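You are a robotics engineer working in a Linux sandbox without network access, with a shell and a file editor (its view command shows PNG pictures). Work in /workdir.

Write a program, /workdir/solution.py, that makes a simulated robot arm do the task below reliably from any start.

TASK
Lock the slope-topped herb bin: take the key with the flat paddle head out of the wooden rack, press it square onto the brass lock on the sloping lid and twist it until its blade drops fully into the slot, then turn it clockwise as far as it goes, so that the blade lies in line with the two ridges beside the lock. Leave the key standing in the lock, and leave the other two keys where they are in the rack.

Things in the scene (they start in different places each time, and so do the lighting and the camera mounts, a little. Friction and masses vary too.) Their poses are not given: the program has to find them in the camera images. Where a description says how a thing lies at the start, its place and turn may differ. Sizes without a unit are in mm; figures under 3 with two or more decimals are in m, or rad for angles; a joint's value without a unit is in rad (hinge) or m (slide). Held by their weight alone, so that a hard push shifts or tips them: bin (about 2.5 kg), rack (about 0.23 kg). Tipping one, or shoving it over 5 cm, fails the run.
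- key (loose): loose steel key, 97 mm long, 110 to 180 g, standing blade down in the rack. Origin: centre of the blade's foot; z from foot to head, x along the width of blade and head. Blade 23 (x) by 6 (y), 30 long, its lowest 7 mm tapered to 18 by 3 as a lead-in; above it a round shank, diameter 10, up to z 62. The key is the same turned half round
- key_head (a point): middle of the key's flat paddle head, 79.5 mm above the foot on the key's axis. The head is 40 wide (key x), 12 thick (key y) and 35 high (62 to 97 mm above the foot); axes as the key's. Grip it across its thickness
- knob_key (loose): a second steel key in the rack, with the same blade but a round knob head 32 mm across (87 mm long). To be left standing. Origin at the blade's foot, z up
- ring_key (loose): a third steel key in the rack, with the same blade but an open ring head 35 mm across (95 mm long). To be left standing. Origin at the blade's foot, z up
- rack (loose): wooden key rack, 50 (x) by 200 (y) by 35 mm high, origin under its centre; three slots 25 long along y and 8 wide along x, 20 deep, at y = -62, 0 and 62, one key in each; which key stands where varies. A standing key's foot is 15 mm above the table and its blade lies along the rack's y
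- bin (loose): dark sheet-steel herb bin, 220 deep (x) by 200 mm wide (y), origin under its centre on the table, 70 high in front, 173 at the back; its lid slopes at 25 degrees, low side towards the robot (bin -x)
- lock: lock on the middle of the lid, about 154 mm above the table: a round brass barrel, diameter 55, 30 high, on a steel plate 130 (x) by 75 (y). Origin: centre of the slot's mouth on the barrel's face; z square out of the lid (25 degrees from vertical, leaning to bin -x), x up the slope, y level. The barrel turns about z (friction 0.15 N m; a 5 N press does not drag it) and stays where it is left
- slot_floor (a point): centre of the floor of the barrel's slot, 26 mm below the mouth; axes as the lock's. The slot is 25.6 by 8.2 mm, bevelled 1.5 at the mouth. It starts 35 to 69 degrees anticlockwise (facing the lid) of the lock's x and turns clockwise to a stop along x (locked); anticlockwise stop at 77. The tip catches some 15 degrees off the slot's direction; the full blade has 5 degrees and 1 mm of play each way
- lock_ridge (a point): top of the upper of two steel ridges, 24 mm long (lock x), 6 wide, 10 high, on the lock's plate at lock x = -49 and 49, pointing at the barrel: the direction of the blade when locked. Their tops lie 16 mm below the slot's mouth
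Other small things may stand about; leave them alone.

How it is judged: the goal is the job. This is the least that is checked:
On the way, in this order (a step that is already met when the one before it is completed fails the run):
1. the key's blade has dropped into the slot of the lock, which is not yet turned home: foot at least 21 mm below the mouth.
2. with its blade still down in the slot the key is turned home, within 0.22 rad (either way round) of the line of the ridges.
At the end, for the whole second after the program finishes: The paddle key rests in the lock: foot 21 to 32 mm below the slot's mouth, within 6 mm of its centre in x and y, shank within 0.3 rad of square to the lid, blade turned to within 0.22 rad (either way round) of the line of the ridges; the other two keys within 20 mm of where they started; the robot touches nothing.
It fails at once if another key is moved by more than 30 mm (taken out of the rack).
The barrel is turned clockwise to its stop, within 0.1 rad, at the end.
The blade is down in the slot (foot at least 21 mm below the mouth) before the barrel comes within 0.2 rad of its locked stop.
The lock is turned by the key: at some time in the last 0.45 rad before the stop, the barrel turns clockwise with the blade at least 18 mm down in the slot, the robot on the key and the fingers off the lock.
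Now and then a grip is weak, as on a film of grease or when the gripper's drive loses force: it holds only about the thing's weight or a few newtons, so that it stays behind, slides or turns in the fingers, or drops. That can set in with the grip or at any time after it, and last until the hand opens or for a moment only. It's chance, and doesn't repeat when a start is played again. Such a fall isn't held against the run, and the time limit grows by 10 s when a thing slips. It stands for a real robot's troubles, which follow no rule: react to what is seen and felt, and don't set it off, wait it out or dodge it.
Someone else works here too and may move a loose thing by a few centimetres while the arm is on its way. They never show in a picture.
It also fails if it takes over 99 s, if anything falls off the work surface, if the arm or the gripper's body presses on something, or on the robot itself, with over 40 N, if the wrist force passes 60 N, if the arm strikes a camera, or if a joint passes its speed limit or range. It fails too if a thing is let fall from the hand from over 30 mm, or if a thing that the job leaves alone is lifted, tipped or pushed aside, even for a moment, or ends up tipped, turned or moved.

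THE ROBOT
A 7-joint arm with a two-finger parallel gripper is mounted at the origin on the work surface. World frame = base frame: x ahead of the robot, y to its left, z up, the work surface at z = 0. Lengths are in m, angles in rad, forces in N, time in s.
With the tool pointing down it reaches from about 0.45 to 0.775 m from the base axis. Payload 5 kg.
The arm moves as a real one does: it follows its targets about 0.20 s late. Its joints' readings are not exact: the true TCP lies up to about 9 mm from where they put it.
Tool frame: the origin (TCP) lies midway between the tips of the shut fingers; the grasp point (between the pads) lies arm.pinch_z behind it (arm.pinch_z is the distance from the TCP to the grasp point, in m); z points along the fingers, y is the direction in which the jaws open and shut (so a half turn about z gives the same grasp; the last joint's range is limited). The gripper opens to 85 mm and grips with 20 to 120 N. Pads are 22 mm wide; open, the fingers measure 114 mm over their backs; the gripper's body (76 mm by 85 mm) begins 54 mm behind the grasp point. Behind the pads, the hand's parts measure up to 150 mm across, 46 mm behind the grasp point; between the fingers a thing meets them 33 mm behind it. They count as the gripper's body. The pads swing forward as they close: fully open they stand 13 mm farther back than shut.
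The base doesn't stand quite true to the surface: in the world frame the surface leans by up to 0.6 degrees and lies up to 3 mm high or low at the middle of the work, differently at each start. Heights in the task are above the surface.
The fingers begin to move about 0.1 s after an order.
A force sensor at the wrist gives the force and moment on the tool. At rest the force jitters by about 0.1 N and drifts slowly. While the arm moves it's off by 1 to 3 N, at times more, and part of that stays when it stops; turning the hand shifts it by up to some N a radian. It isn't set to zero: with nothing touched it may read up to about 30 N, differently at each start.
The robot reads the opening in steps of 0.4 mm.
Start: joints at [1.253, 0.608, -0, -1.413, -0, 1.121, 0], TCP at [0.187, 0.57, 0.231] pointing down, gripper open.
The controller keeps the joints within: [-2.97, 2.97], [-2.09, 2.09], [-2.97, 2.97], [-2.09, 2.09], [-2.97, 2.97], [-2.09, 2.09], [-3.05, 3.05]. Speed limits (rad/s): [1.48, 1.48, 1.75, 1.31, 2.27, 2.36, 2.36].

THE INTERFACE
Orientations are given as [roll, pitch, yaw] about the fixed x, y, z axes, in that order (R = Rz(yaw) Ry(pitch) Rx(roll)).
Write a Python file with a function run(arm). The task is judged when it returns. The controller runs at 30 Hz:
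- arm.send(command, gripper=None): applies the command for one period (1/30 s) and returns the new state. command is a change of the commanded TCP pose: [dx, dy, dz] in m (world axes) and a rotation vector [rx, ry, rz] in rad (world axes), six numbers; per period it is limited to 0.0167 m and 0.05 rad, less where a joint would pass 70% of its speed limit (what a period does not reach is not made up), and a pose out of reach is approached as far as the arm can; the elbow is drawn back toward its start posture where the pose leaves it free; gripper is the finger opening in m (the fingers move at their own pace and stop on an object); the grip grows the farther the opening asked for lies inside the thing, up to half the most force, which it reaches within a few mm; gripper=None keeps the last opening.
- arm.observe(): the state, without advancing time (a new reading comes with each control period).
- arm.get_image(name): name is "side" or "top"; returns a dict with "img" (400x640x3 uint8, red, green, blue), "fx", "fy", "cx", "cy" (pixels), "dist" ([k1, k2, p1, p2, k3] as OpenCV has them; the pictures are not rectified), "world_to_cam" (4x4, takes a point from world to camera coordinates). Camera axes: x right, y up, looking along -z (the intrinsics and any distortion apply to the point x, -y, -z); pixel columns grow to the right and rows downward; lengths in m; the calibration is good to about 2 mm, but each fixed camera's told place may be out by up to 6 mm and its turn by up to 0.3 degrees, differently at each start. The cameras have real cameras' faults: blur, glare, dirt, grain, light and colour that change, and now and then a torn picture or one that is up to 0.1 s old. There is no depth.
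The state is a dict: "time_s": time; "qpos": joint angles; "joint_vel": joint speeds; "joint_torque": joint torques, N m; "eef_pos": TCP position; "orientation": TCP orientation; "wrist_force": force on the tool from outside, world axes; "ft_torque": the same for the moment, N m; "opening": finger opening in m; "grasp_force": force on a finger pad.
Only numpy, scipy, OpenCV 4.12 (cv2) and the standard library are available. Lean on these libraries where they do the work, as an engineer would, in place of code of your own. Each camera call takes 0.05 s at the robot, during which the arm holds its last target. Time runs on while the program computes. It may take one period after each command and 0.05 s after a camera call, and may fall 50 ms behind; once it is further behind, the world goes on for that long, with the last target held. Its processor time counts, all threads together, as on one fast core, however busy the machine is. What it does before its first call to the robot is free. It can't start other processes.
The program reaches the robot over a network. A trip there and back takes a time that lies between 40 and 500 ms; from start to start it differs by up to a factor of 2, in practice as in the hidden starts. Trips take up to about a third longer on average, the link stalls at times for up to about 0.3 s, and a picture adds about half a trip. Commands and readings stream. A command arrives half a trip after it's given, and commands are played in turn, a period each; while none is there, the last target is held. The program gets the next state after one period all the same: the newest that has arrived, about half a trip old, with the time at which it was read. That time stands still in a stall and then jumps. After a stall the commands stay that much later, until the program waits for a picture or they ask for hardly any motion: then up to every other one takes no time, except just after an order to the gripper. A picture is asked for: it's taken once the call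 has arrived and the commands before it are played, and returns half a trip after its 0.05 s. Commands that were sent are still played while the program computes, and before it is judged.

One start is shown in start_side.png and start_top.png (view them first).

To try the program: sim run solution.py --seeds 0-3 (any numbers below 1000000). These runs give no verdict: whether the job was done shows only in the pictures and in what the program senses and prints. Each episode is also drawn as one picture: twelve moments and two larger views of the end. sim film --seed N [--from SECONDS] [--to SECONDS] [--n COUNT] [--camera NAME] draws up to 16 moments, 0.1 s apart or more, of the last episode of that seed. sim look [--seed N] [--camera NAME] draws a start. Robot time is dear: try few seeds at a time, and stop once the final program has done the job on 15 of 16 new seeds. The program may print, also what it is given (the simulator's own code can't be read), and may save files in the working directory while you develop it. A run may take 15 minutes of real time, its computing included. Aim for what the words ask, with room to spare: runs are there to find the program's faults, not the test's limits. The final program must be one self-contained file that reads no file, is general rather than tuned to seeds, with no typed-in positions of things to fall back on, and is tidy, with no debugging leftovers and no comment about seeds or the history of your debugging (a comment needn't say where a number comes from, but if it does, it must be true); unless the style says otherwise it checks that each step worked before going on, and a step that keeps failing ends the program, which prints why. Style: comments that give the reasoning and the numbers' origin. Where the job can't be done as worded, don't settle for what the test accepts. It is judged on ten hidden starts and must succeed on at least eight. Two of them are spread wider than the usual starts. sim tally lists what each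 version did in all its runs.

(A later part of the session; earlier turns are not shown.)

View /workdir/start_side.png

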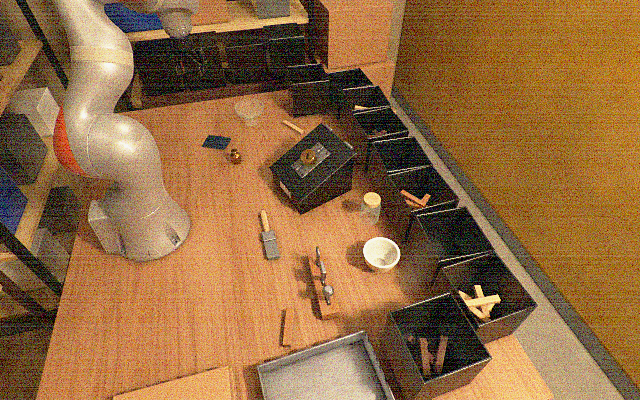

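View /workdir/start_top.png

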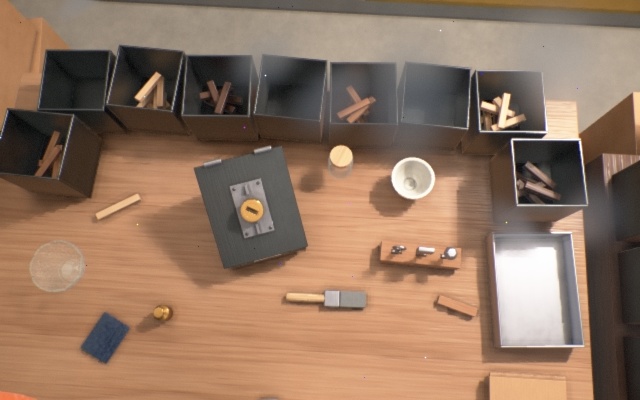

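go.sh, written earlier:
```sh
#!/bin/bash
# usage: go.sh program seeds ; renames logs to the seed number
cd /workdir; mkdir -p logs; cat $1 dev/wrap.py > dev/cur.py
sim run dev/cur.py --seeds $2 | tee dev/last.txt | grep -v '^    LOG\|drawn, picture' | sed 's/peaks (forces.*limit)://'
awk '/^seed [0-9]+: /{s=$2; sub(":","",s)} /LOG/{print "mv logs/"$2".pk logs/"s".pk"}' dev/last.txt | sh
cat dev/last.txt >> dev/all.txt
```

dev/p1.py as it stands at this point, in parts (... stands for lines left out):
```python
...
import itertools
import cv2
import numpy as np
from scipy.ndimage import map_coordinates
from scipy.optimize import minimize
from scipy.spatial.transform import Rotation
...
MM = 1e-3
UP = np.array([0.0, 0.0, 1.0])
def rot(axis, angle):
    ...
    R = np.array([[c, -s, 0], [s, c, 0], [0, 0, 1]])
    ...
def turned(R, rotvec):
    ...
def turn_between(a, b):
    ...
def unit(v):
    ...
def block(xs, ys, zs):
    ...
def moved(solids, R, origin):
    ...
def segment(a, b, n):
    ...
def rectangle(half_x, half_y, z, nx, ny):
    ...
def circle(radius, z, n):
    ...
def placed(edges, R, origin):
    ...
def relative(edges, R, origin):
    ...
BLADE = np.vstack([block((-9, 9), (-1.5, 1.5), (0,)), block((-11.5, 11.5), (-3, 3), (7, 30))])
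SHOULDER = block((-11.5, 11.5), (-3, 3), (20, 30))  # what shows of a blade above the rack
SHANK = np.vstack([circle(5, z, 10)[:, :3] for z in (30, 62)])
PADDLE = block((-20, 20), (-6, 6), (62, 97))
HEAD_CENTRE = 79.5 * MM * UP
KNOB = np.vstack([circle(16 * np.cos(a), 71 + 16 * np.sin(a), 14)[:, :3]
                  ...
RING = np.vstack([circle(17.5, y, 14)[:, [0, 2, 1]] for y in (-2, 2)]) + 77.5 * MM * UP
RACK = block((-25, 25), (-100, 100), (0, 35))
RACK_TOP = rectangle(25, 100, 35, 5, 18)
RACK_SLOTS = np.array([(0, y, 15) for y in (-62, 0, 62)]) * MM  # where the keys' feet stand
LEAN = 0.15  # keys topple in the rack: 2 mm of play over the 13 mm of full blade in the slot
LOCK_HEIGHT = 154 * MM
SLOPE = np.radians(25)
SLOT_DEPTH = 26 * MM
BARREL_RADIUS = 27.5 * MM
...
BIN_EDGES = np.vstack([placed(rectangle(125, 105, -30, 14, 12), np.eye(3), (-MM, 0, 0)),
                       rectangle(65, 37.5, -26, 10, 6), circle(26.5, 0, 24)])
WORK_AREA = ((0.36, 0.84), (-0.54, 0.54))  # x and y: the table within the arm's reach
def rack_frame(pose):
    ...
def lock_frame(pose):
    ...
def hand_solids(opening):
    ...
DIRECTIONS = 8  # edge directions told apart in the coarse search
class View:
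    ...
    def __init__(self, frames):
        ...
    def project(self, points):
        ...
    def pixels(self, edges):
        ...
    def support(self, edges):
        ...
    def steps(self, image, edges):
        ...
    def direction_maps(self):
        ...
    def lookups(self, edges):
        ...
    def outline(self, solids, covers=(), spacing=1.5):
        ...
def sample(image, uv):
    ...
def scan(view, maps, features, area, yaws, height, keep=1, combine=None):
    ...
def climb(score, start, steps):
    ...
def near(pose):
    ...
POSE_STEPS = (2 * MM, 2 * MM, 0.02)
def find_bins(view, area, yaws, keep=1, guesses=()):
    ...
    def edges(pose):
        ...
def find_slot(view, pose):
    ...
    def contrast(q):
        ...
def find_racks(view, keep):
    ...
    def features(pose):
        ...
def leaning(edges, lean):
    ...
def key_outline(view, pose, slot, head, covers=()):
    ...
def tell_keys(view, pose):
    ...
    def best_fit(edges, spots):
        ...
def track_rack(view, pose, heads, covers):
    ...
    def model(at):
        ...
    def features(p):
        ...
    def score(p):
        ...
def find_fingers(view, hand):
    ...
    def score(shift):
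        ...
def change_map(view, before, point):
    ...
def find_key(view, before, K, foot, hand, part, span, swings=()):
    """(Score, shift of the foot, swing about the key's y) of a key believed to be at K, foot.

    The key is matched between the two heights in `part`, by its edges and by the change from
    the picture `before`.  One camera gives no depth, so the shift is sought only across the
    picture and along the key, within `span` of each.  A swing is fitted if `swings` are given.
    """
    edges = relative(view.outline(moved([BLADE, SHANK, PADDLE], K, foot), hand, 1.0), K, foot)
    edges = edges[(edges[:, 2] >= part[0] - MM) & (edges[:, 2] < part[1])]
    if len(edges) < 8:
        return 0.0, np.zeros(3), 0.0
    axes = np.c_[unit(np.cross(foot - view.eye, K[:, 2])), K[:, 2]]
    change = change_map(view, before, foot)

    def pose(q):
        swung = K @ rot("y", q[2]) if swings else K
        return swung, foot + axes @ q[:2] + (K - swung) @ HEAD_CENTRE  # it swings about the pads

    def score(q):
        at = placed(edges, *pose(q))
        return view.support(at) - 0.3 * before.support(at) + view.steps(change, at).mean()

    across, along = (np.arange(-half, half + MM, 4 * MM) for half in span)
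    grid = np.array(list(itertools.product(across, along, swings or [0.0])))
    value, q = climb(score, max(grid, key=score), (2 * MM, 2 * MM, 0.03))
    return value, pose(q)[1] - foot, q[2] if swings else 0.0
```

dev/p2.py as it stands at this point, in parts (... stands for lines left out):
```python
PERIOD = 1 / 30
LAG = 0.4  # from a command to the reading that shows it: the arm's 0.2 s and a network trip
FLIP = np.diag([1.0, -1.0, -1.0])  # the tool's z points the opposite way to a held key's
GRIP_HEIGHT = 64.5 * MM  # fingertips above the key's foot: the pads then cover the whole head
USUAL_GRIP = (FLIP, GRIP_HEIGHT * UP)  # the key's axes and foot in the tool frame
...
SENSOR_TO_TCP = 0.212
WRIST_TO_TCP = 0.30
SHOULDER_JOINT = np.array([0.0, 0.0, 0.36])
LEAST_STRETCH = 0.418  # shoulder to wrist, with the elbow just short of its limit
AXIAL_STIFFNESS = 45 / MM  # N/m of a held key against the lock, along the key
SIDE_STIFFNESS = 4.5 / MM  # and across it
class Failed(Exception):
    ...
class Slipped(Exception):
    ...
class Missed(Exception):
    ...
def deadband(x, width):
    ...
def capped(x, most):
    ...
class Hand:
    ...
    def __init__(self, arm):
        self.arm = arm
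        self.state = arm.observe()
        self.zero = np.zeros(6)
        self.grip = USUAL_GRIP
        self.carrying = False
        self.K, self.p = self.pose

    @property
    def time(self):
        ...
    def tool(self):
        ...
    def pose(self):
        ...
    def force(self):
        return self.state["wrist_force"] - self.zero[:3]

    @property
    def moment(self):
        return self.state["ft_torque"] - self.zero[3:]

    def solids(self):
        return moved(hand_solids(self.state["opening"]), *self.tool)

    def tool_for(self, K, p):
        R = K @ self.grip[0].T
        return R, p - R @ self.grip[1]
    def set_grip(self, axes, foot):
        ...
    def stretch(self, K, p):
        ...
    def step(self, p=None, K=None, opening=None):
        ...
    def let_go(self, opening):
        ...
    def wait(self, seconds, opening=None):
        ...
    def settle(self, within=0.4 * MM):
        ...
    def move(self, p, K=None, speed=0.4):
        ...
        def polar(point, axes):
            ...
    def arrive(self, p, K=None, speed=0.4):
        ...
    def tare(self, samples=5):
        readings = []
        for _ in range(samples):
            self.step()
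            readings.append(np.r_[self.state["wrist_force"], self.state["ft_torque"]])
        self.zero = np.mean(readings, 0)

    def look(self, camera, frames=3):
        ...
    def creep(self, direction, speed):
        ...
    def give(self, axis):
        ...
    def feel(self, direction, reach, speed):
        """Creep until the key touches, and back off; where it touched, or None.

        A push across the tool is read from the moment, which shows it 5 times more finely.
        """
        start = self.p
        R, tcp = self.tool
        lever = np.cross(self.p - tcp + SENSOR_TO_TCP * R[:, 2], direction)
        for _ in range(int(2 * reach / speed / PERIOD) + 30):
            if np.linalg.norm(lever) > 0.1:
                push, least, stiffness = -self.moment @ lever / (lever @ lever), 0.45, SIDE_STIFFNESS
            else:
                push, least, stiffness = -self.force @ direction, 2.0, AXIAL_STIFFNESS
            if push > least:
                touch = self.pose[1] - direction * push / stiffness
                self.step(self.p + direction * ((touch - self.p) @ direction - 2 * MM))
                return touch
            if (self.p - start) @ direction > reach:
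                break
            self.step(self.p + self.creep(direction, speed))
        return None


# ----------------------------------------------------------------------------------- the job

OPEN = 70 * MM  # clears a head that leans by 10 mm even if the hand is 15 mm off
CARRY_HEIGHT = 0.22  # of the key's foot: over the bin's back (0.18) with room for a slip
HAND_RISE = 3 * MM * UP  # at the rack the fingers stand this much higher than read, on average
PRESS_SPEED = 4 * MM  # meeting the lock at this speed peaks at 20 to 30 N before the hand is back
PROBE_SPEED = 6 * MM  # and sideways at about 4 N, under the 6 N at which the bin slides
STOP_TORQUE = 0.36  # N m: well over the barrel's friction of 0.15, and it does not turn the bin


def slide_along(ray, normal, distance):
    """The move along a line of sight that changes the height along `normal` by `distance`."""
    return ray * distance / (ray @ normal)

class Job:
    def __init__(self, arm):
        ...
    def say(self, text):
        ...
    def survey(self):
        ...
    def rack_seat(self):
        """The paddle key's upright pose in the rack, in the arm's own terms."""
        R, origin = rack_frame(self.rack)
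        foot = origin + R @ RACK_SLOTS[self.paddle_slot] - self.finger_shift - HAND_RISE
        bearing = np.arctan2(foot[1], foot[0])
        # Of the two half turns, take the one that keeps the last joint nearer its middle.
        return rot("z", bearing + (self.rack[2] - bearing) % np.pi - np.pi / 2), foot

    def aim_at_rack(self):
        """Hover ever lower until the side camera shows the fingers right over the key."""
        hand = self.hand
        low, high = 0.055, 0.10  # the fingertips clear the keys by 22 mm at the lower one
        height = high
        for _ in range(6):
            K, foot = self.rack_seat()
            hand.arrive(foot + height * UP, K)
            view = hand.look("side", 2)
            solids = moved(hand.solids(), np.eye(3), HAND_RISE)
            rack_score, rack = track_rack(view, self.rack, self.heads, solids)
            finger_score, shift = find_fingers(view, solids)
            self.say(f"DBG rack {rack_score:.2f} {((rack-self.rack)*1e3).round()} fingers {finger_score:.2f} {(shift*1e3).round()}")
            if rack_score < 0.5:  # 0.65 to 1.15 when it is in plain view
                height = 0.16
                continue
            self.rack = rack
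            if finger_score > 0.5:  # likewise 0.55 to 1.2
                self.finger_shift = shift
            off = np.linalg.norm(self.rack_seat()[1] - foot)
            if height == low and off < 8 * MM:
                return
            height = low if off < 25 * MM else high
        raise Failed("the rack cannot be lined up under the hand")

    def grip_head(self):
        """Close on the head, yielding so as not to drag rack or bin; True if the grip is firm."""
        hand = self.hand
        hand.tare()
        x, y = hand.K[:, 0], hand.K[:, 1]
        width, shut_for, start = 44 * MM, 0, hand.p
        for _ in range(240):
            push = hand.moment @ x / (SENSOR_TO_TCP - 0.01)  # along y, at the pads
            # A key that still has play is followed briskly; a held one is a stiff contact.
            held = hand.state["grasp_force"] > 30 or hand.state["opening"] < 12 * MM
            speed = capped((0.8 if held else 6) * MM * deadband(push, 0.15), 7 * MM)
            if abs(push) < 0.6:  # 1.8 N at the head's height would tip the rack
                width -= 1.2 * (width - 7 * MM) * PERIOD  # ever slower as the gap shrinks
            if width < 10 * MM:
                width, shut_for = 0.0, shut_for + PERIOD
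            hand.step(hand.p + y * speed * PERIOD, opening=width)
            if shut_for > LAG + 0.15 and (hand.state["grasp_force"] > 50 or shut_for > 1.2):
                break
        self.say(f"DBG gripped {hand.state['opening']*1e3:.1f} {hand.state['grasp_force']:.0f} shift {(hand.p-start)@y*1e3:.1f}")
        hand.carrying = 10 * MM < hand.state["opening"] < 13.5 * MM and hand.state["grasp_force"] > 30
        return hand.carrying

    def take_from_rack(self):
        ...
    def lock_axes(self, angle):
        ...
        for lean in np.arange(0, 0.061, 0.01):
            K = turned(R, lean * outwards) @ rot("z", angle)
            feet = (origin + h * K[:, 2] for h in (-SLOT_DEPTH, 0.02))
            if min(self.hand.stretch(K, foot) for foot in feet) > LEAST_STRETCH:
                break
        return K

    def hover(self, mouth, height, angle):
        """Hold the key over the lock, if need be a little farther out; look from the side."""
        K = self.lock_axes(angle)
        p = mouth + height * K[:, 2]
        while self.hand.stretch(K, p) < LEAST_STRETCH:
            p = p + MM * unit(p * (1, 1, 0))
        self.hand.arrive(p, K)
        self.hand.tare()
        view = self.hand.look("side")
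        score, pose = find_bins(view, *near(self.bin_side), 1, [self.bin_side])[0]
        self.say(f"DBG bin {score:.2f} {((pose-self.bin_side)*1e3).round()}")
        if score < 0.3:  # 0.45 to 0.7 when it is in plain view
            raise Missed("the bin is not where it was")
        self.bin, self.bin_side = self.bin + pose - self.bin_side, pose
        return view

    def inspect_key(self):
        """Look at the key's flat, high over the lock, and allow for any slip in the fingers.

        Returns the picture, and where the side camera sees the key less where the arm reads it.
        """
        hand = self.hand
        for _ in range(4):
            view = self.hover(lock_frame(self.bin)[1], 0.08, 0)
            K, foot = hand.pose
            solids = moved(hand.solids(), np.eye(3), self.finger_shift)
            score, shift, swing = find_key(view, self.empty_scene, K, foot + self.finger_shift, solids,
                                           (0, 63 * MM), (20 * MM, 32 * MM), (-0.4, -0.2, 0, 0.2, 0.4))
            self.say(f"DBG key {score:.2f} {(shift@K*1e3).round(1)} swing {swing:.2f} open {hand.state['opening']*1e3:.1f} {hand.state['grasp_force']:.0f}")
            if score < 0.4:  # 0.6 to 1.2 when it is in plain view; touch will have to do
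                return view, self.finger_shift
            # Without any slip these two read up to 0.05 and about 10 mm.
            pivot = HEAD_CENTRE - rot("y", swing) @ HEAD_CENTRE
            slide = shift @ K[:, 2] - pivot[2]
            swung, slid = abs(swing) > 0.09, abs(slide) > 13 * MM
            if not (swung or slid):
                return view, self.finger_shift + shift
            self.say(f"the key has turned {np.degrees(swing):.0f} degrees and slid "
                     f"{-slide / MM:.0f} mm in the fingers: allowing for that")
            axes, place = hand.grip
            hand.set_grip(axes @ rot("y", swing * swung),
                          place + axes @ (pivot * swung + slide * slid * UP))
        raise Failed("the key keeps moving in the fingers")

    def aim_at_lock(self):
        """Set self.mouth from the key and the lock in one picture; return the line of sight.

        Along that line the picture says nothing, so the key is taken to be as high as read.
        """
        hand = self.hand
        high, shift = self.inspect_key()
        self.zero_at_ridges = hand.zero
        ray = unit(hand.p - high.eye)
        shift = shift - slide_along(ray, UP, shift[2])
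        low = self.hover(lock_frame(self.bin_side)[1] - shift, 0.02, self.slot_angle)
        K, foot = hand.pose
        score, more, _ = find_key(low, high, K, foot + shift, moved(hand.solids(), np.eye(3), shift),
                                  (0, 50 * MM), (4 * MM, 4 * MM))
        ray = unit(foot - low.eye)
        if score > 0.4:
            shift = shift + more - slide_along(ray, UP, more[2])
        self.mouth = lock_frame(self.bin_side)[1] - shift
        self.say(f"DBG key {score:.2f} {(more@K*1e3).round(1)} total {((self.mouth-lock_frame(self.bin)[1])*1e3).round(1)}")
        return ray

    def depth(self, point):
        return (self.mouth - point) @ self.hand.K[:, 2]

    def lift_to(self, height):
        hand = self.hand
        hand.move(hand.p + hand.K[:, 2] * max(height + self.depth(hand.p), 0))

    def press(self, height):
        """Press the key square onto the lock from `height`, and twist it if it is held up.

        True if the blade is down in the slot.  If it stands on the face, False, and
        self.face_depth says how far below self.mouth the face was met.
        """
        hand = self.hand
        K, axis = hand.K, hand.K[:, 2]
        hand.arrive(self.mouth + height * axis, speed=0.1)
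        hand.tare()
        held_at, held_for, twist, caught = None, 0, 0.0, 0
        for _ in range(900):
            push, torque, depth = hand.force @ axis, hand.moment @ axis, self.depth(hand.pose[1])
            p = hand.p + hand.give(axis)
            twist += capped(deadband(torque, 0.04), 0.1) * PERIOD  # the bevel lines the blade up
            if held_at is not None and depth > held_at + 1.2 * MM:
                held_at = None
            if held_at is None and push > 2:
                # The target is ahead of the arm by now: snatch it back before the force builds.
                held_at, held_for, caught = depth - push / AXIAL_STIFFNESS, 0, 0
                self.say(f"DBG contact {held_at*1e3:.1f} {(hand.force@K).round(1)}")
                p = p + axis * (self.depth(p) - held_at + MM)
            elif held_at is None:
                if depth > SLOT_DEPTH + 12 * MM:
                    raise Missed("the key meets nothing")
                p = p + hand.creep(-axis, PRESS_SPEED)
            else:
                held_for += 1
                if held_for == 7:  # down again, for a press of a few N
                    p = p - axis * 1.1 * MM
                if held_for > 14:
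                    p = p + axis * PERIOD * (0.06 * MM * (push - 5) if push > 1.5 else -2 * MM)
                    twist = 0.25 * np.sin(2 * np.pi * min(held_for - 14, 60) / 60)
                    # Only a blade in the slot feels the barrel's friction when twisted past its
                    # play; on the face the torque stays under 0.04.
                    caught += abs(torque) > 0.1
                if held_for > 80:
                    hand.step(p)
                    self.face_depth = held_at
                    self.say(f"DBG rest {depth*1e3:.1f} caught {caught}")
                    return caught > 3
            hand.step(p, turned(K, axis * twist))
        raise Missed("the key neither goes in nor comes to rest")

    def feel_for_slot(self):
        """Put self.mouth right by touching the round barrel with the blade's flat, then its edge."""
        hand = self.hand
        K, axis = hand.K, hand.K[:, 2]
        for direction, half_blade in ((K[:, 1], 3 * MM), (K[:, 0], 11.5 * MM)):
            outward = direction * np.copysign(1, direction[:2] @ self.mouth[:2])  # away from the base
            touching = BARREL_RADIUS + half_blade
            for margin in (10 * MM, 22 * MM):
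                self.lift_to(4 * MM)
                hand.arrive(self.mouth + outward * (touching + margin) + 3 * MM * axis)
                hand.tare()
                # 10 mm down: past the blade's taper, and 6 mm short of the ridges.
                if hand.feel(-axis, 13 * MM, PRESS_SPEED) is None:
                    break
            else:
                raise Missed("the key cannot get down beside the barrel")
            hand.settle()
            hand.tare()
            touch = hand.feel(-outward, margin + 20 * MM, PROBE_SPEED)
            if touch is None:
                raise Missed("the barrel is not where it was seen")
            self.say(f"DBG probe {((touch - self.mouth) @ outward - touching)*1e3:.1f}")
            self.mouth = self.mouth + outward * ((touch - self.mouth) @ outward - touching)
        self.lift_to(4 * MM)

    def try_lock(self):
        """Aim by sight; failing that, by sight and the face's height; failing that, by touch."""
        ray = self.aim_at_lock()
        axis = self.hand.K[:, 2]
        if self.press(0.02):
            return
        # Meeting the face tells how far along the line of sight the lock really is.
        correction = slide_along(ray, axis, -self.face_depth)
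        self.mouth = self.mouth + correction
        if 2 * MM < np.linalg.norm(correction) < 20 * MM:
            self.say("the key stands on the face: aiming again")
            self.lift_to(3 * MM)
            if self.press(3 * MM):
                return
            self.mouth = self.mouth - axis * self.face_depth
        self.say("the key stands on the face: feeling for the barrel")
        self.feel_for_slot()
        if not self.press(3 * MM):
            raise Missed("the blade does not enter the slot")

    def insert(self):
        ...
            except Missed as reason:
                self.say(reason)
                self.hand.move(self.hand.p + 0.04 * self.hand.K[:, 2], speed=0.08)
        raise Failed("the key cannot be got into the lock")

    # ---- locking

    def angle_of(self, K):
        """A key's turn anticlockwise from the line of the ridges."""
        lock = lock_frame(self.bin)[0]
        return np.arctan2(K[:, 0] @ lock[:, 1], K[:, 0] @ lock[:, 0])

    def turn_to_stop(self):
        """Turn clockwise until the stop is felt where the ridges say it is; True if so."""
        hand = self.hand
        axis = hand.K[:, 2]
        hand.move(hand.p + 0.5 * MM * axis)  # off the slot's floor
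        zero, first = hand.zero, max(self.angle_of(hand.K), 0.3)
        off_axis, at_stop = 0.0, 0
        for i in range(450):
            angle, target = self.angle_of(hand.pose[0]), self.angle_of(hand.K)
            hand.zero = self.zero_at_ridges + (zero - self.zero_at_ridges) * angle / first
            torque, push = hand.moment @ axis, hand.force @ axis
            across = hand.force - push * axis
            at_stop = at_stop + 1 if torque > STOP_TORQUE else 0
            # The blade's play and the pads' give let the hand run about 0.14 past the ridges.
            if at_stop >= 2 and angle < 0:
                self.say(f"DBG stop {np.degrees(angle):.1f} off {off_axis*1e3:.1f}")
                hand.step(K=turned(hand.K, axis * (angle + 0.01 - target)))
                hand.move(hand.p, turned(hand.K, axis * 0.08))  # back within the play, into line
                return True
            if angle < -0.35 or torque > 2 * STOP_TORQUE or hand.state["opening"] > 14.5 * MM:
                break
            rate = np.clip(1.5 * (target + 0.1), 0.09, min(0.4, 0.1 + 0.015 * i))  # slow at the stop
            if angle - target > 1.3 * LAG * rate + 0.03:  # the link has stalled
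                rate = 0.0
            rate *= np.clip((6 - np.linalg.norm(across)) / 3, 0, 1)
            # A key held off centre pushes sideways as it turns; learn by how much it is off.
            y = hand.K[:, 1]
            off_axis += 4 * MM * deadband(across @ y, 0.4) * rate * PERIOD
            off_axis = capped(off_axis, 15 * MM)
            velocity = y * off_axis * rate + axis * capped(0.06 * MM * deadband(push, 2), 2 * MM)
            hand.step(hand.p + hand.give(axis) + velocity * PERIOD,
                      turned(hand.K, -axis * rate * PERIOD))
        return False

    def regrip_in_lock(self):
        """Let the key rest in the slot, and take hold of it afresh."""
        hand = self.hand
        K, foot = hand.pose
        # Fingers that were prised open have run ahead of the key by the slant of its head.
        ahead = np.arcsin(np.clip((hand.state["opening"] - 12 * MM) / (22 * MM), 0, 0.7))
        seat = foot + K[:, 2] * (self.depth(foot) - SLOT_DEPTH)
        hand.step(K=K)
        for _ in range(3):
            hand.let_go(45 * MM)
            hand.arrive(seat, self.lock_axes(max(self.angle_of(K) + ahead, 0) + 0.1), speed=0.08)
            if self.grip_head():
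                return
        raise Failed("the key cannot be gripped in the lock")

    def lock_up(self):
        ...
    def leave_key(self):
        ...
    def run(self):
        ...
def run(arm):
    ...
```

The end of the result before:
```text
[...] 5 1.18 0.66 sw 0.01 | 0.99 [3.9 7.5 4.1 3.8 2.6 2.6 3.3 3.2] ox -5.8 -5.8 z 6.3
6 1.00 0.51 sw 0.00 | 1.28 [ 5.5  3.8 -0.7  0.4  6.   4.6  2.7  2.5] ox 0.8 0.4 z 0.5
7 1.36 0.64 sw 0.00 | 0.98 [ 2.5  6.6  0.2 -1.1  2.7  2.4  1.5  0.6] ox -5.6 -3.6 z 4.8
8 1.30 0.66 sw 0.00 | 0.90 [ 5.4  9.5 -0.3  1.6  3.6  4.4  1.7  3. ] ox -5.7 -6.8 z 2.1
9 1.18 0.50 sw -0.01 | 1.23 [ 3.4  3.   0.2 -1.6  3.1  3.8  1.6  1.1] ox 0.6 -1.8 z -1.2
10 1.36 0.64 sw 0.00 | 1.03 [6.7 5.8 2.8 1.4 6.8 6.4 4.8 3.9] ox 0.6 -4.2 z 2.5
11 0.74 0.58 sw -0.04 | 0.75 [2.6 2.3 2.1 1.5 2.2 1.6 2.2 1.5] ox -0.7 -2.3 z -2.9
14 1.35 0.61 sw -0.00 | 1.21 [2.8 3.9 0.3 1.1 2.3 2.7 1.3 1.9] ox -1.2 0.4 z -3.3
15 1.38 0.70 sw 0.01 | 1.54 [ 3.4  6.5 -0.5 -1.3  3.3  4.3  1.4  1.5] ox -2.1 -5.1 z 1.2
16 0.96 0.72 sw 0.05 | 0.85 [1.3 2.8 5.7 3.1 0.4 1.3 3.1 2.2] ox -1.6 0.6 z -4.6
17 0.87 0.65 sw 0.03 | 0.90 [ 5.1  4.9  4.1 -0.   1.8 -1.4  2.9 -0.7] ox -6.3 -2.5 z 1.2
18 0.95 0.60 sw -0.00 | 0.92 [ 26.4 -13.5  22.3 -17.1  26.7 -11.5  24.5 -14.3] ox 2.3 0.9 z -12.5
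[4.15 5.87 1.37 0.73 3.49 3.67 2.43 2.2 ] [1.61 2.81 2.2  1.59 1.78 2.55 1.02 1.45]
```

```bash
cd /workdir; python3 - <<'E'
def rep(s,a,b):
    assert s.count(a)==1,a
    return s.replace(a,b)
def between(s,a,b,new):
    i=s.index(a);j=s.index(b,i);return s[:i]+new+s[j:]
s=open('dev/p1.py').read()
s=rep(s,"    change = change_map(view, before, foot)\n","    change = change_map(view, before, foot) + 0.5 * (view.grey - before.grey)\n")
s=rep(s,"        return view.support(at) - 0.3 * before.support(at) + view.steps(change, at).mean()\n",
"""        fit = view.support(at) - 0.3 * before.support(at) + view.steps(change, at).mean()
        return fit - 0.2 * abs(q[2])  # in doubt, it has not swung
""")
open('dev/p1.py','w').write(s)

s=open('dev/p2.py').read()
s=rep(s,'''        self.zero = np.zeros(6)
        self.grip = USUAL_GRIP
        self.carrying = False
        self.K, self.p = self.pose
''','''        self.grip = USUAL_GRIP
        self.carrying = False
        self.K, self.p = self.pose
        self.zero, self.tared_at = np.zeros(6), self.tool[0]
        self.drift = np.zeros(6)  # of the wrist sensor's zero, per rad that the key is turned
''')
s=between(s,"    @property\n    def force","    def solids",'''    @property
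    def load(self):
        """The force and the moment on the tool since the last tare."""
        turn = turn_between(self.tared_at, self.tool[0]) @ self.K[:, 2]
        raw = np.r_[self.state["wrist_force"], self.state["ft_torque"]]
        return np.split(raw - self.zero - self.drift * turn, 2)

''')
s=rep(s,"        self.zero = np.mean(readings, 0)\n","        self.zero, self.tared_at = np.mean(readings, 0), self.tool[0]\n")
s=between(s,"    def give","    def feel",'''    def give(self, force):
        """One period's yielding to a sideways force, at a rate that stiffness and lag keep stable."""
        return capped(0.6 * MM * deadband(force, 0.4), 5 * MM) * PERIOD

''')
s=rep(s,'''            if np.linalg.norm(lever) > 0.1:
                push, least, stiffness = -self.moment @ lever / (lever @ lever), 0.45, SIDE_STIFFNESS
            else:
                push, least, stiffness = -self.force @ direction, 2.0, AXIAL_STIFFNESS
''','''            force, moment = self.load
            if np.linalg.norm(lever) > 0.1:
                push, least, stiffness = -moment @ lever / (lever @ lever), 0.45, SIDE_STIFFNESS
            else:
                push, least, stiffness = -force @ direction, 2.0, AXIAL_STIFFNESS
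''')
s=rep(s,"HAND_RISE = 3 * MM * UP  # at the rack the fingers stand this much higher than read, on average","FINGER_BIAS = 3 * MM * UP  # the fingertips show this much too high, judging by where keys got held")
s=rep(s," - self.finger_shift - HAND_RISE"," - self.finger_shift")
s=rep(s,"np.eye(3), HAND_RISE)","np.eye(3), FINGER_BIAS)")
s=rep(s,"push = hand.moment @ x /","push = hand.load[1] @ x /")
s=between(s,"    def hover(","    def inspect_key",'''    def look_at_bin(self):
        """Follow the bin in a new side picture: (the picture, how far the bin has been moved)."""
        view = self.hand.look("side")
        score, pose = find_bins(view, *near(self.bin_side), 1, [self.bin_side])[0]
        self.say(f"DBG bin {score:.2f} {((pose-self.bin_side)*1e3).round()}")
        if score < 0.3:  # 0.45 to 0.7 when it is in plain view
            return view, 0.0
        shift = pose - self.bin_side
        self.bin, self.bin_side = self.bin + shift, pose
        return view, np.hypot(*shift[:2])

    def hover(self, mouth, height, angle):
        """Hold the key over the lock, if need be a little farther out."""
        K = self.lock_axes(angle)
        p = mouth + height * K[:, 2]
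        while self.hand.stretch(K, p) < LEAST_STRETCH:
            p = p + MM * unit(p * (1, 1, 0))
        self.hand.arrive(p, K)
        self.hand.tare(8)

''')
s=rep(s,"            view = self.hover(lock_frame(self.bin)[1], 0.08, 0)\n","            self.hover(lock_frame(self.bin)[1], 0.08, 0)\n            view, _ = self.look_at_bin()\n")
s=rep(s,"if score < 0.4:  # 0.6 to 1.2 when it is in plain view; touch will have to do","if score < 0.55:  # 0.65 to 1.3 when it is in plain view; touch will have to do")
s=rep(s,"        self.zero_at_ridges = hand.zero\n","        zero_at_ridges = hand.zero\n")
s=rep(s,"        low = self.hover(lock_frame(self.bin_side)[1] - shift, 0.02, self.slot_angle)\n",'''        self.hover(lock_frame(self.bin_side)[1] - shift, 0.02, self.slot_angle)
        hand.drift = (hand.zero - zero_at_ridges) / self.slot_angle  # up to 0.7 N m per rad
        low, _ = self.look_at_bin()
''')
s=rep(s,'''        if score > 0.4:
            shift = shift + more''','''        if score > 0.5:
            more = more - 0.3 * (more @ K[:, 2]) * K[:, 2]  # seen edge on, its tip is less distinct
            shift = shift + more''')
s=between(s,"    def press(","    def feel_for_slot",'''    def press(self, height):
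        """Press the key square onto the lock from `height`; how far below self.mouth it stops."""
        hand = self.hand
        axis = hand.K[:, 2]
        hand.arrive(self.mouth + height * axis, speed=0.1)
        hand.tare()
        for _ in range(900):
            force, depth = hand.load[0], self.depth(hand.pose[1])
            push = force @ axis
            across = force - push * axis
            if depth > SLOT_DEPTH + 12 * MM:
                raise Missed("the key meets nothing")
            if push < min(max(2.0, 1.5 * np.linalg.norm(across)), 6.0):
                # Free, or sliding on the taper, which pushes mainly sideways and so guides it in.
                feed = hand.creep(-axis, PRESS_SPEED) * np.clip(2 - np.linalg.norm(across) / 2, 0, 1)
                hand.step(hand.p + hand.give(across) + feed)
                continue
            # The target is ahead of the arm by now: snatch it back before the force builds up.
            depth -= push / AXIAL_STIFFNESS
            self.say(f"DBG contact {depth*1e3:.1f} {(force@hand.K).round(1)}")
            hand.step(hand.p + axis * (self.depth(hand.p) - depth + MM))
            hand.wait(0.2)
            if depth > SEATED or not self.twist_in(depth):
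                return depth
        raise Missed("the key neither goes in nor comes to rest")

    def twist_in(self, depth):
        """Twist the key to and fro under a press of 5 N where it was held up; True if it drops."""
        hand = self.hand
        K, axis = hand.K, hand.K[:, 2]
        hand.step(hand.p - axis * 1.15 * MM)
        hand.wait(0.2)
        caught, dropped = 0, False
        for phase in np.r_[np.zeros(12), np.linspace(0, 2 * np.pi, 50), np.zeros(6)]:
            force, moment = hand.load
            push = force @ axis
            dropped = self.depth(hand.pose[1]) > depth + MM
            if dropped:
                break
            caught += abs(moment @ axis) > 0.11  # the barrel's friction; the face gives half that
            feed = -MM if push < 1.5 else 0.06 * MM * (push - 5)
            hand.step(hand.p + hand.give(force - push * axis) + axis * feed * PERIOD,
                      turned(K, axis * 0.22 * np.sin(phase)))
        self.say(f"DBG twist dropped {dropped} caught {caught}")
        hand.move(hand.p, K)
        if caught > 5 and not dropped:
            raise Missed("the blade is in the slot but stops short: the key may have slid")
        return dropped

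''')
s=rep(s,"STOP_TORQUE = 0.36","SEATED = 18 * MM  # a stop deeper than this is the slot's floor: sight errs by up to 7 mm\nSTOP_TORQUE = 0.36")
s=rep(s,'''                # 10 mm down: past the blade's taper, and 6 mm short of the ridges.
                if hand.feel(-axis, 13 * MM, PRESS_SPEED) is None:
                    break
            else:
                raise Missed("the key cannot get down beside the barrel")
            hand.settle()
''','''                if hand.feel(-axis, 7 * MM, PRESS_SPEED) is None:
                    break
            else:
                raise Missed("the key cannot get down beside the barrel")
            hand.arrive(hand.p - 6 * MM * axis)  # 10 mm down: past the taper, short of the ridges
''')
s=between(s,"    def try_lock","    def angle_of",'''    def check_bin_unmoved(self):
        if self.look_at_bin()[1] > 8 * MM:
            raise Missed("the bin has been moved")

    def insert(self):
        """Aim by sight; failing that, by sight and the face's height; failing that, by touch."""
        ray = self.aim_at_lock()
        axis = self.hand.K[:, 2]
        depth = self.press(0.02)
        if depth > SEATED:
            return
        self.check_bin_unmoved()
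        # Meeting the face tells how far along the line of sight the lock really is.
        correction = slide_along(ray, axis, -depth)
        self.mouth = self.mouth + correction
        if np.linalg.norm(correction) > 2.5 * MM:
            self.say("the key stands on the face: aiming again")
            self.lift_to(3 * MM)
            depth = self.press(3 * MM)
            if depth > SEATED:
                return
            self.check_bin_unmoved()
            self.mouth = self.mouth - axis * depth
        self.say("the key stands on the face: feeling for the barrel")
        self.feel_for_slot()
        if self.press(3 * MM) < SEATED:
            raise Missed("the blade does not enter the slot")

    # ---- locking

''')
s=between(s,"    def turn_to_stop","    def regrip_in_lock",'''    def turn_to_stop(self):
        """Turn clockwise until the stop is felt where the ridges say it is; True if so."""
        hand = self.hand
        axis, start = hand.K[:, 2], self.angle_of(hand.K)
        off_axis, resisted, at_stop = 0.0, 0, 0
        for i in range(450):
            angle, target = self.angle_of(hand.pose[0]), self.angle_of(hand.K)
            force, moment = hand.load
            torque, push = moment @ axis, force @ axis
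            across = force - push * axis
            resisted += torque > 0.08
            if start - angle > 0.33 and resisted < 3:  # well past the play
                raise Missed("the key turns freely, so it is not in the slot")
            at_stop = at_stop + 1 if torque > STOP_TORQUE else 0
            # The blade's play and the pads' give let the hand run about 0.14 past the ridges.
            if at_stop >= 2 and angle < 0:
                self.say(f"DBG stop {np.degrees(angle):.1f} off {off_axis*1e3:.1f}")
                hand.step(K=turned(hand.K, axis * (angle + 0.01 - target)))
                hand.move(hand.p, turned(hand.K, axis * 0.08))  # back within the play, into line
                return True
            if angle < -0.35 or torque > 2 * STOP_TORQUE or hand.state["opening"] > 14.5 * MM:
                break
            rate = np.clip(1.5 * (target + 0.1), 0.09, min(0.4, 0.1 + 0.015 * i))  # slow at the stop
            if angle - target > 1.3 * LAG * rate + 0.03:  # the link has stalled
                rate = 0.0
            rate *= np.clip((7 - np.linalg.norm(across)) / 4, 0, 1)
            # A key held off centre pushes sideways as it turns; learn by how much it is off.
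            y = hand.K[:, 1]
            off_axis = capped(off_axis + 3 * MM * deadband(across @ y, 0.4) * rate * PERIOD, 15 * MM)
            velocity = y * off_axis * rate + axis * capped(0.06 * MM * deadband(push, 2), 2 * MM)
            hand.step(hand.p + hand.give(across) + velocity * PERIOD,
                      turned(hand.K, -axis * rate * PERIOD))
        return False

''')
s=s[:s.index("    def regrip_in_lock")]+'''    def grip_in_lock(self, angle):
        """Take hold afresh of the key that rests in the slot at about `angle`."""
        hand = self.hand
        for _ in range(3):
            hand.let_go(50 * MM)
            K = self.lock_axes(angle)
            hand.arrive(self.mouth - SLOT_DEPTH * K[:, 2], K, speed=0.08)
            if self.grip_head():
                return
        raise Failed("the key cannot be gripped in the lock")

    def lock_up(self):
        hand = self.hand
        for _ in range(3):
            if self.turn_to_stop():
                return
            self.say("the turn did not end at the stop: gripping again")
            # Fingers that were prised open have run ahead of the key by the slant of its head.
            slant = np.arcsin(np.clip((hand.state["opening"] - 12 * MM) / (22 * MM), 0, 0.7))
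            K, foot = hand.pose
            hand.step(K=K)
            self.mouth = foot + K[:, 2] * self.depth(foot)
            self.grip_in_lock(max(self.angle_of(K) + slant + 0.1, 0))
        raise Failed("the barrel cannot be turned to its stop")

    def back_away(self):
        """Open, and draw the fingers off along the key and then up, out of the camera's way."""
        hand = self.hand
        hand.let_go(OPEN)
        hand.move(hand.p + 0.045 * hand.K[:, 2], speed=0.15)
        hand.arrive(hand.p + 0.05 * UP)

    def key_stands_in_lock(self, angle):
        view, _ = self.look_at_bin()
        R, origin = lock_frame(self.bin_side)
        K = R @ rot("y", -0.12) @ rot("z", angle)  # let go, it leans down the slope by its play
        score, shift, _ = find_key(view, self.empty_scene, K, origin - SLOT_DEPTH * K[:, 2], [],
                                   (32 * MM, 100 * MM), (4 * MM, 4 * MM))
        self.say(f"DBG standing {score:.2f} {(shift@K*1e3).round(1)}")
        return score > 0.4

    # ---- the whole job

    def get_key_back(self):
        """After the key has left the pads; True if it has been gripped again in the lock."""
        hand = self.hand
        self.say("the key has slipped out of the fingers")
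        foot = hand.pose[1]
        if np.linalg.norm((foot - self.rack_seat()[1])[:2]) < 0.02:
            hand.let_go(OPEN)
            self.take_from_rack()
            return False
        angle = self.angle_of(hand.K)
        self.back_away()
        if self.mouth is not None and self.key_stands_in_lock(angle):
            self.grip_in_lock(angle)
            return True
        raise Failed("the key has fallen, and lying flat it cannot be gripped across its thickness")

    def run(self):
        hand = self.hand
        self.survey()
        K, foot = self.rack_seat()
        hand.step(opening=OPEN)
        hand.move(np.r_[foot[:2], 0.2], K, speed=0.48)
        trouble, in_lock = None, False
        for _ in range(5):
            try:
                if trouble is None:
                    self.take_from_rack()
                elif isinstance(trouble, Slipped):
                    in_lock = self.get_key_back()
                else:
                    self.say(f"{trouble}: trying again")
                    in_lock = False
                    hand.move(hand.p + 0.05 * hand.K[:, 2], speed=0.08)
                if not in_lock:
                    self.insert()
                self.say("blade down in the slot")
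                self.lock_up()
                break
            except (Slipped, Missed) as error:
                trouble = error
        else:
            raise Failed("five tries at the lock have come to nothing")
        self.say("barrel turned to its stop")
        self.back_away()
        if not self.key_stands_in_lock(0):
            raise Failed("the key was let go in the lock, but the camera does not show it there")
        self.say("done: the key stands in the lock")


def run(arm):
    try:
        Job(arm).run()
    except Failed as reason:
        print("Stopped:", reason)
'''
open('dev/p2.py','w').write(s)
E
cat dev/p1.py dev/p2.py > dev/b.py; time dev/go.sh dev/b.py 12-13;  dev/go.sh dev/b.py 19-24
```

```text
seed 12: ran (50.83 s, 1.43 s of it while the program computed)
   {'wrist_N': 24.57, 'joint_speed': 0.41}
  printed:
      1.6 s  DBG bin [ 0.581  0.195 -0.149] 1.25 rack [ 0.545 -0.121 -0.082] 2.48 0.63
      1.6 s  paddle key in slot 3 of the rack, lock's slot at 66 degrees
      8.7 s  DBG rack 1.02 [ -2.   3. -11.] fingers 0.42 [ 19. -23.   0.]
     10.4 s  DBG rack 1.02 [ 0. -0.  0.] fingers 0.57 [-7. -1.  0.]
     15.3 s  DBG gripped 11.3 59 shift -0.3
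     17.1 s  key taken from the rack
     21.0 s  DBG bin 0.58 [-0.  1.  9.]
     21.0 s  DBG key 1.08 [ 2.3  0.2 -2.5] swing -0.02 open 11.3 58
     24.6 s  DBG bin 0.55 [-0. -0. -2.]
     24.6 s  DBG key 1.10 [-0.2  0.2 -0.5] total [0.5 1.1 0. ]
     33.4 s  DBG contact 8.5 [1.5 0.5 2.5]
     35.2 s  DBG twist dropped True caught 4
     40.2 s  DBG contact 27.2 [-0.4  0.8  9.9]
     40.5 s  blade down in the slot
     45.9 s  DBG stop -8.1 off 0.7
     46.1 s  barrel turned to its stop
     49.4 s  DBG bin 0.55 [  1.  -2. -45.]
     49.4 s  DBG standing 1.02 [-1.2 -0.4  4.3]
     49.4 s  done: the key stands in the lock
seed 13: ran (46.52 s, 1.35 s of it while the program computed)
   {'wrist_N': 27.17, 'joint_speed': 0.39}; upsets: ['bin was moved 32 mm at 4.7 s']
  printed:
      1.3 s  DBG bin [0.579 0.133 0.047] 1.21 rack [ 0.494 -0.233 -0.337] 2.30 0.67
      1.3 s  paddle key in slot 2 of the rack, lock's slot at 67 degrees
      8.4 s  DBG rack 0.99 [-10.  -2.  11.] fingers 1.06 [-5. -4.  0.]
     10.0 s  DBG rack 0.98 [ -1.  -2. -12.] fingers 1.12 [-5. -3.  0.]
     14.4 s  DBG gripped 11.3 59 shift -0.2
     16.2 s  key taken from the rack
     20.4 s  DBG bin 0.64 [-17. -26.  -0.]
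     20.4 s  DBG key 1.20 [ 1.7  0.2 -3.8] swing 0.01 open 11.3 58
     24.1 s  DBG bin 0.61 [-1. -1.  9.]
     24.1 s  DBG key 0.75 [-0.8  1.5  0.6] total [-3.6  2.6  0. ]
     36.4 s  DBG contact 24.1 [-0.2  1.   7.8]
     36.6 s  blade down in the slot
     41.9 s  DBG stop -7.9 off -0.3
     42.1 s  barrel turned to its stop
     45.1 s  DBG bin 0.62 [  1.   1. -26.]
     45.1 s  DBG standing 0.36 [ -3.9  -1.  -12. ]
    Stopped: the key was let go in the lock, but the camera does not show it there
2 run
seed 19: ran (44.79 s, 1.34 s of it while the program computed)
   {'wrist_N': 22.97, 'joint_speed': 0.4}
  printed:
      1.5 s  DBG bin [ 0.627  0.191 -0.127] 1.28 rack [ 0.468 -0.311  0.091] 2.63 0.66
      1.5 s  paddle key in slot 2 of the rack, lock's slot at 53 degrees
      8.2 s  DBG rack 1.07 [-5. -6. -8.] fingers 0.99 [-4. -3.  0.]
      9.9 s  DBG rack 1.10 [ 0.  0. -1.] fingers 1.13 [-4. -2.  0.]
     14.3 s  DBG gripped 11.0 60 shift 0.2
     16.1 s  key taken from the rack
     20.0 s  DBG bin 0.65 [0. 0. 0.]
     20.0 s  DBG key 1.08 [ 1.1  0.2 -7.8] swing -0.00 open 11.0 59
     23.1 s  DBG bin 0.61 [-0. -0.  1.]
     23.1 s  DBG key 0.99 [ 0.7 -0.6 -3.6] total [-2.7 10.9  0. ]
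     34.9 s  DBG contact 21.7 [-0.7  0.2  5.4]
     35.2 s  blade down in the slot
     40.1 s  DBG stop -8.8 off -3.7
     40.3 s  barrel turned to its stop
     43.4 s  DBG bin 0.61 [  0.  -0. -16.]
     43.4 s  DBG standing 0.91 [-2.7 -0.8  4.6]
     43.4 s  done: the key stands in the lock
seed 20: ran (72.89 s, 1.77 s of it while the program computed)
   {'wrist_N': 20.16, 'joint_speed': 0.58}; upsets: ['bin was moved 26 mm at 5.2 s']
  printed:
      1.8 s  DBG bin [ 0.599  0.111 -0.334] 1.26 rack [ 0.614 -0.144 -0.288] 2.63 0.86
      1.8 s  paddle key in slot 3 of the rack, lock's slot at 45 degrees
      7.8 s  DBG rack 0.98 [ 1.  1. 31.] fingers 0.31 [ 12. -11.   0.]
      9.7 s  DBG rack 0.99 [-1.  0.  8.] fingers 0.43 [ -3. -13.   0.]
     14.2 s  DBG gripped 11.3 59 shift 0.1
     15.9 s  key taken from the rack
     20.4 s  DBG bin 0.62 [-21.  15.  12.]
     20.4 s  DBG key 1.18 [  8.2   3.2 -12.3] swing -0.00 open 11.3 58
     23.5 s  DBG bin 0.59 [  0.  -1. -11.]
     23.5 s  DBG key 1.34 [ 0.4 -0.2  3.6] total [-11.    1.2   0. ]
     30.7 s  DBG contact 3.8 [-0.5 -0.2  4.9]
     33.4 s  DBG twist dropped False caught 0
     34.6 s  DBG bin 0.57 [ 1.  2. 16.]
     34.6 s  the key stands on the face: aiming again
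     36.9 s  DBG contact 0.5 [-0.5 -0.1  4.2]
     39.6 s  DBG twist dropped False caught 0
     40.8 s  DBG bin 0.57 [-0. -1. -0.]
     40.8 s  the key stands on the face: feeling for the barrel
     47.3 s  DBG probe -2.6
     53.3 s  DBG probe 2.6
     62.5 s  DBG contact 26.0 [-0.4  0.2  2.4]
     62.8 s  blade down in the slot
     68.0 s  DBG stop -9.2 off 7.1
     68.2 s  barrel turned to its stop
     71.4 s  DBG bin 0.59 [  1.  -2. -31.]
     71.4 s  DBG standing 1.02 [-0.6 -0.3  5.7]
     71.4 s  done: the key stands in the lock
seed 21: ran (55.34 s, 1.55 s of it while the program computed)
   {'wrist_N': 5.25, 'joint_speed': 0.42}
  printed:
      1.8 s  DBG bin [0.597 0.107 0.107] 1.21 rack [ 0.391 -0.351  0.211] 2.73 0.56
      1.8 s  paddle key in slot 2 of the rack, lock's slot at 55 degrees
      8.7 s  DBG rack 0.95 [-8. -5. 19.] fingers 1.03 [-9. -6.  0.]
     10.5 s  DBG rack 0.97 [-0.  1.  6.] fingers 0.85 [-9. -5.  0.]
     15.0 s  DBG gripped 11.3 58 shift -0.2
     16.7 s  key taken from the rack
     20.6 s  DBG bin 0.54 [-0.  0. -3.]
     20.6 s  DBG key 1.22 [ 4.6  0.2 -5.6] swing -0.01 open 11.7 32
     24.0 s  DBG bin 0.50 [ 0. -0. -2.]
     24.0 s  DBG key 0.87 [-0.1  0.1 -0.1] total [-3.4 -1.8  0. ]
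     30.8 s  DBG contact 4.0 [-0.   0.6  4.3]
     32.5 s  DBG twist dropped True caught 0
     32.6 s  DBG contact 5.1 [ 0.8 -0.8  3.4]
     35.4 s  DBG twist dropped False caught 0
     36.5 s  DBG bin 0.47 [ 0. -0.  6.]
     36.5 s  the key stands on the face: aiming again
     45.2 s  DBG contact 26.4 [0.2 0.1 4.1]
     45.5 s  blade down in the slot
     50.3 s  DBG stop -7.8 off 1.9
     50.6 s  barrel turned to its stop
     53.9 s  DBG bin 0.49 [  1.   1. -26.]
     53.9 s  DBG standing 0.50 [-3.  -0.5  1.8]
     53.9 s  done: the key stands in the lock
seed 22: ran (48.99 s, 1.63 s of it while the program computed)
   {'wrist_N': 22.05, 'joint_speed': 0.34}
  printed:
      1.8 s  DBG bin [0.612 0.132 0.24 ] 1.36 rack [ 0.375 -0.297 -0.464] 2.39 0.80
      1.8 s  paddle key in slot 3 of the rack, lock's slot at 38 degrees
      9.4 s  DBG rack 1.09 [ 2.  6. -7.] fingers 1.15 [-5. -1.  0.]
     11.2 s  DBG rack 1.09 [-0. -0.  1.] fingers 1.15 [-6. -1.  0.]
     15.7 s  DBG gripped 11.3 59 shift -0.2
     17.4 s  key taken from the rack
     22.4 s  DBG bin 0.65 [ 0.  0. -2.]
     22.4 s  DBG key 1.12 [ 2.2 -0.4 -4.4] swing 0.01 open 11.3 59
     25.4 s  DBG bin 0.61 [ 0. -0. -1.]
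     25.4 s  DBG key 1.03 [ 1.  -0.9 -1.9] total [0.1 7.3 0. ]
     38.6 s  DBG contact 27.3 [-0.2  0.4  2.3]
     38.8 s  blade down in the slot
     42.9 s  DBG stop -7.3 off 0.6
     43.1 s  barrel turned to its stop
     47.5 s  DBG bin 0.62 [-0. -0. -8.]
     47.5 s  DBG standing 0.61 [-2.7 -0.1  4. ]
     47.5 s  done: the key stands in the lock
seed 23: ran (65.5 s, 1.47 s of it while the program computed)
   {'wrist_N': 6.15, 'joint_speed': 0.38}; upsets: ['bin was moved 27 mm at 4.8 s']
  printed:
      1.5 s  DBG bin [ 0.587  0.108 -0.1  ] 1.22 rack [ 0.536 -0.236 -0.063] 2.45 0.73
      1.5 s  paddle key in slot 2 of the rack, lock's slot at 62 degrees
      8.5 s  DBG rack 0.97 [ -5.   1. -10.] fingers 1.10 [-10.  -7.   0.]
     10.2 s  DBG rack 0.98 [-0.  1. 13.] fingers 1.01 [-10.  -8.   0.]
     14.7 s  DBG gripped 11.3 58 shift -0.1
     16.4 s  key taken from the rack
     20.3 s  DBG bin 0.60 [21. 16. -0.]
     20.3 s  DBG key 1.13 [ 3.9  0.7 -0.5] swing -0.01 open 11.3 56
     23.6 s  DBG bin 0.56 [0. 0. 5.]
     23.6 s  DBG key 1.35 [-0.4  0.5 -0.7] total [0.1 5.9 0. ]
     30.0 s  DBG contact 1.5 [-0.5  0.3  3.5]
     32.8 s  DBG twist dropped False caught 0
     33.7 s  DBG bin 0.55 [-0. -0. -7.]
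     33.7 s  the key stands on the face: feeling for the barrel
     40.0 s  DBG probe -1.3
     46.1 s  DBG probe 2.3
     55.3 s  DBG contact 26.1 [-0.5  0.4  5.1]
     55.6 s  blade down in the slot
     60.7 s  DBG stop -8.1 off 2.1
     60.9 s  barrel turned to its stop
     64.1 s  DBG bin 0.56 [ -0.   1. -27.]
     64.1 s  DBG standing 0.88 [-2.5 -0.8  3.4]
     64.1 s  done: the key stands in the lock
seed 24: ran (50.98 s, 1.47 s of it while the program computed)
   {'wrist_N': 22.3, 'joint_speed': 0.4}; upsets: ['bin was moved 35 mm at 4.9 s']
  printed:
      1.4 s  DBG bin [ 0.553  0.079 -0.274] 1.35 rack [ 0.373 -0.27  -0.312] 2.55 0.71
      1.4 s  paddle key in slot 2 of the rack, lock's slot at 51 degrees
      8.4 s  DBG rack 1.05 [  3. -16.  21.] fingers 1.14 [-4. -9.  0.]
     10.0 s  DBG rack 1.09 [  2.  -0. -20.] fingers 1.11 [-4. -9.  0.]
     15.1 s  DBG gripped 11.0 60 shift -0.0
     16.8 s  key taken from the rack
     20.6 s  DBG bin 0.68 [-32. -14.  -5.]
     20.6 s  DBG key 1.14 [-2.3 -1.2 -6. ] swing -0.01 open 11.0 59
     23.8 s  DBG bin 0.65 [ 0. -0.  1.]
     23.8 s  DBG key 0.96 [ 0.1 -0.1 -2.7] total [ 6.9 10.7  0. ]
     28.7 s  DBG contact -4.6 [ 0.1 -0.2  2.7]
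     31.4 s  DBG twist dropped False caught 0
     32.3 s  DBG bin 0.63 [ 0. -0.  6.]
     32.3 s  the key stands on the face: aiming again
     40.9 s  DBG contact 25.9 [0.7 0.2 2.9]
     41.2 s  blade down in the slot
     46.1 s  DBG stop -8.5 off -1.2
     46.3 s  barrel turned to its stop
     49.6 s  DBG bin 0.64 [  0.   1. -26.]
     49.6 s  DBG standing 0.91 [-3.5 -1.9  2.9]
     49.6 s  done: the key stands in the lock
6 run

real	3m24.629s
user	0m0.110s
sys	0m0.105s
```

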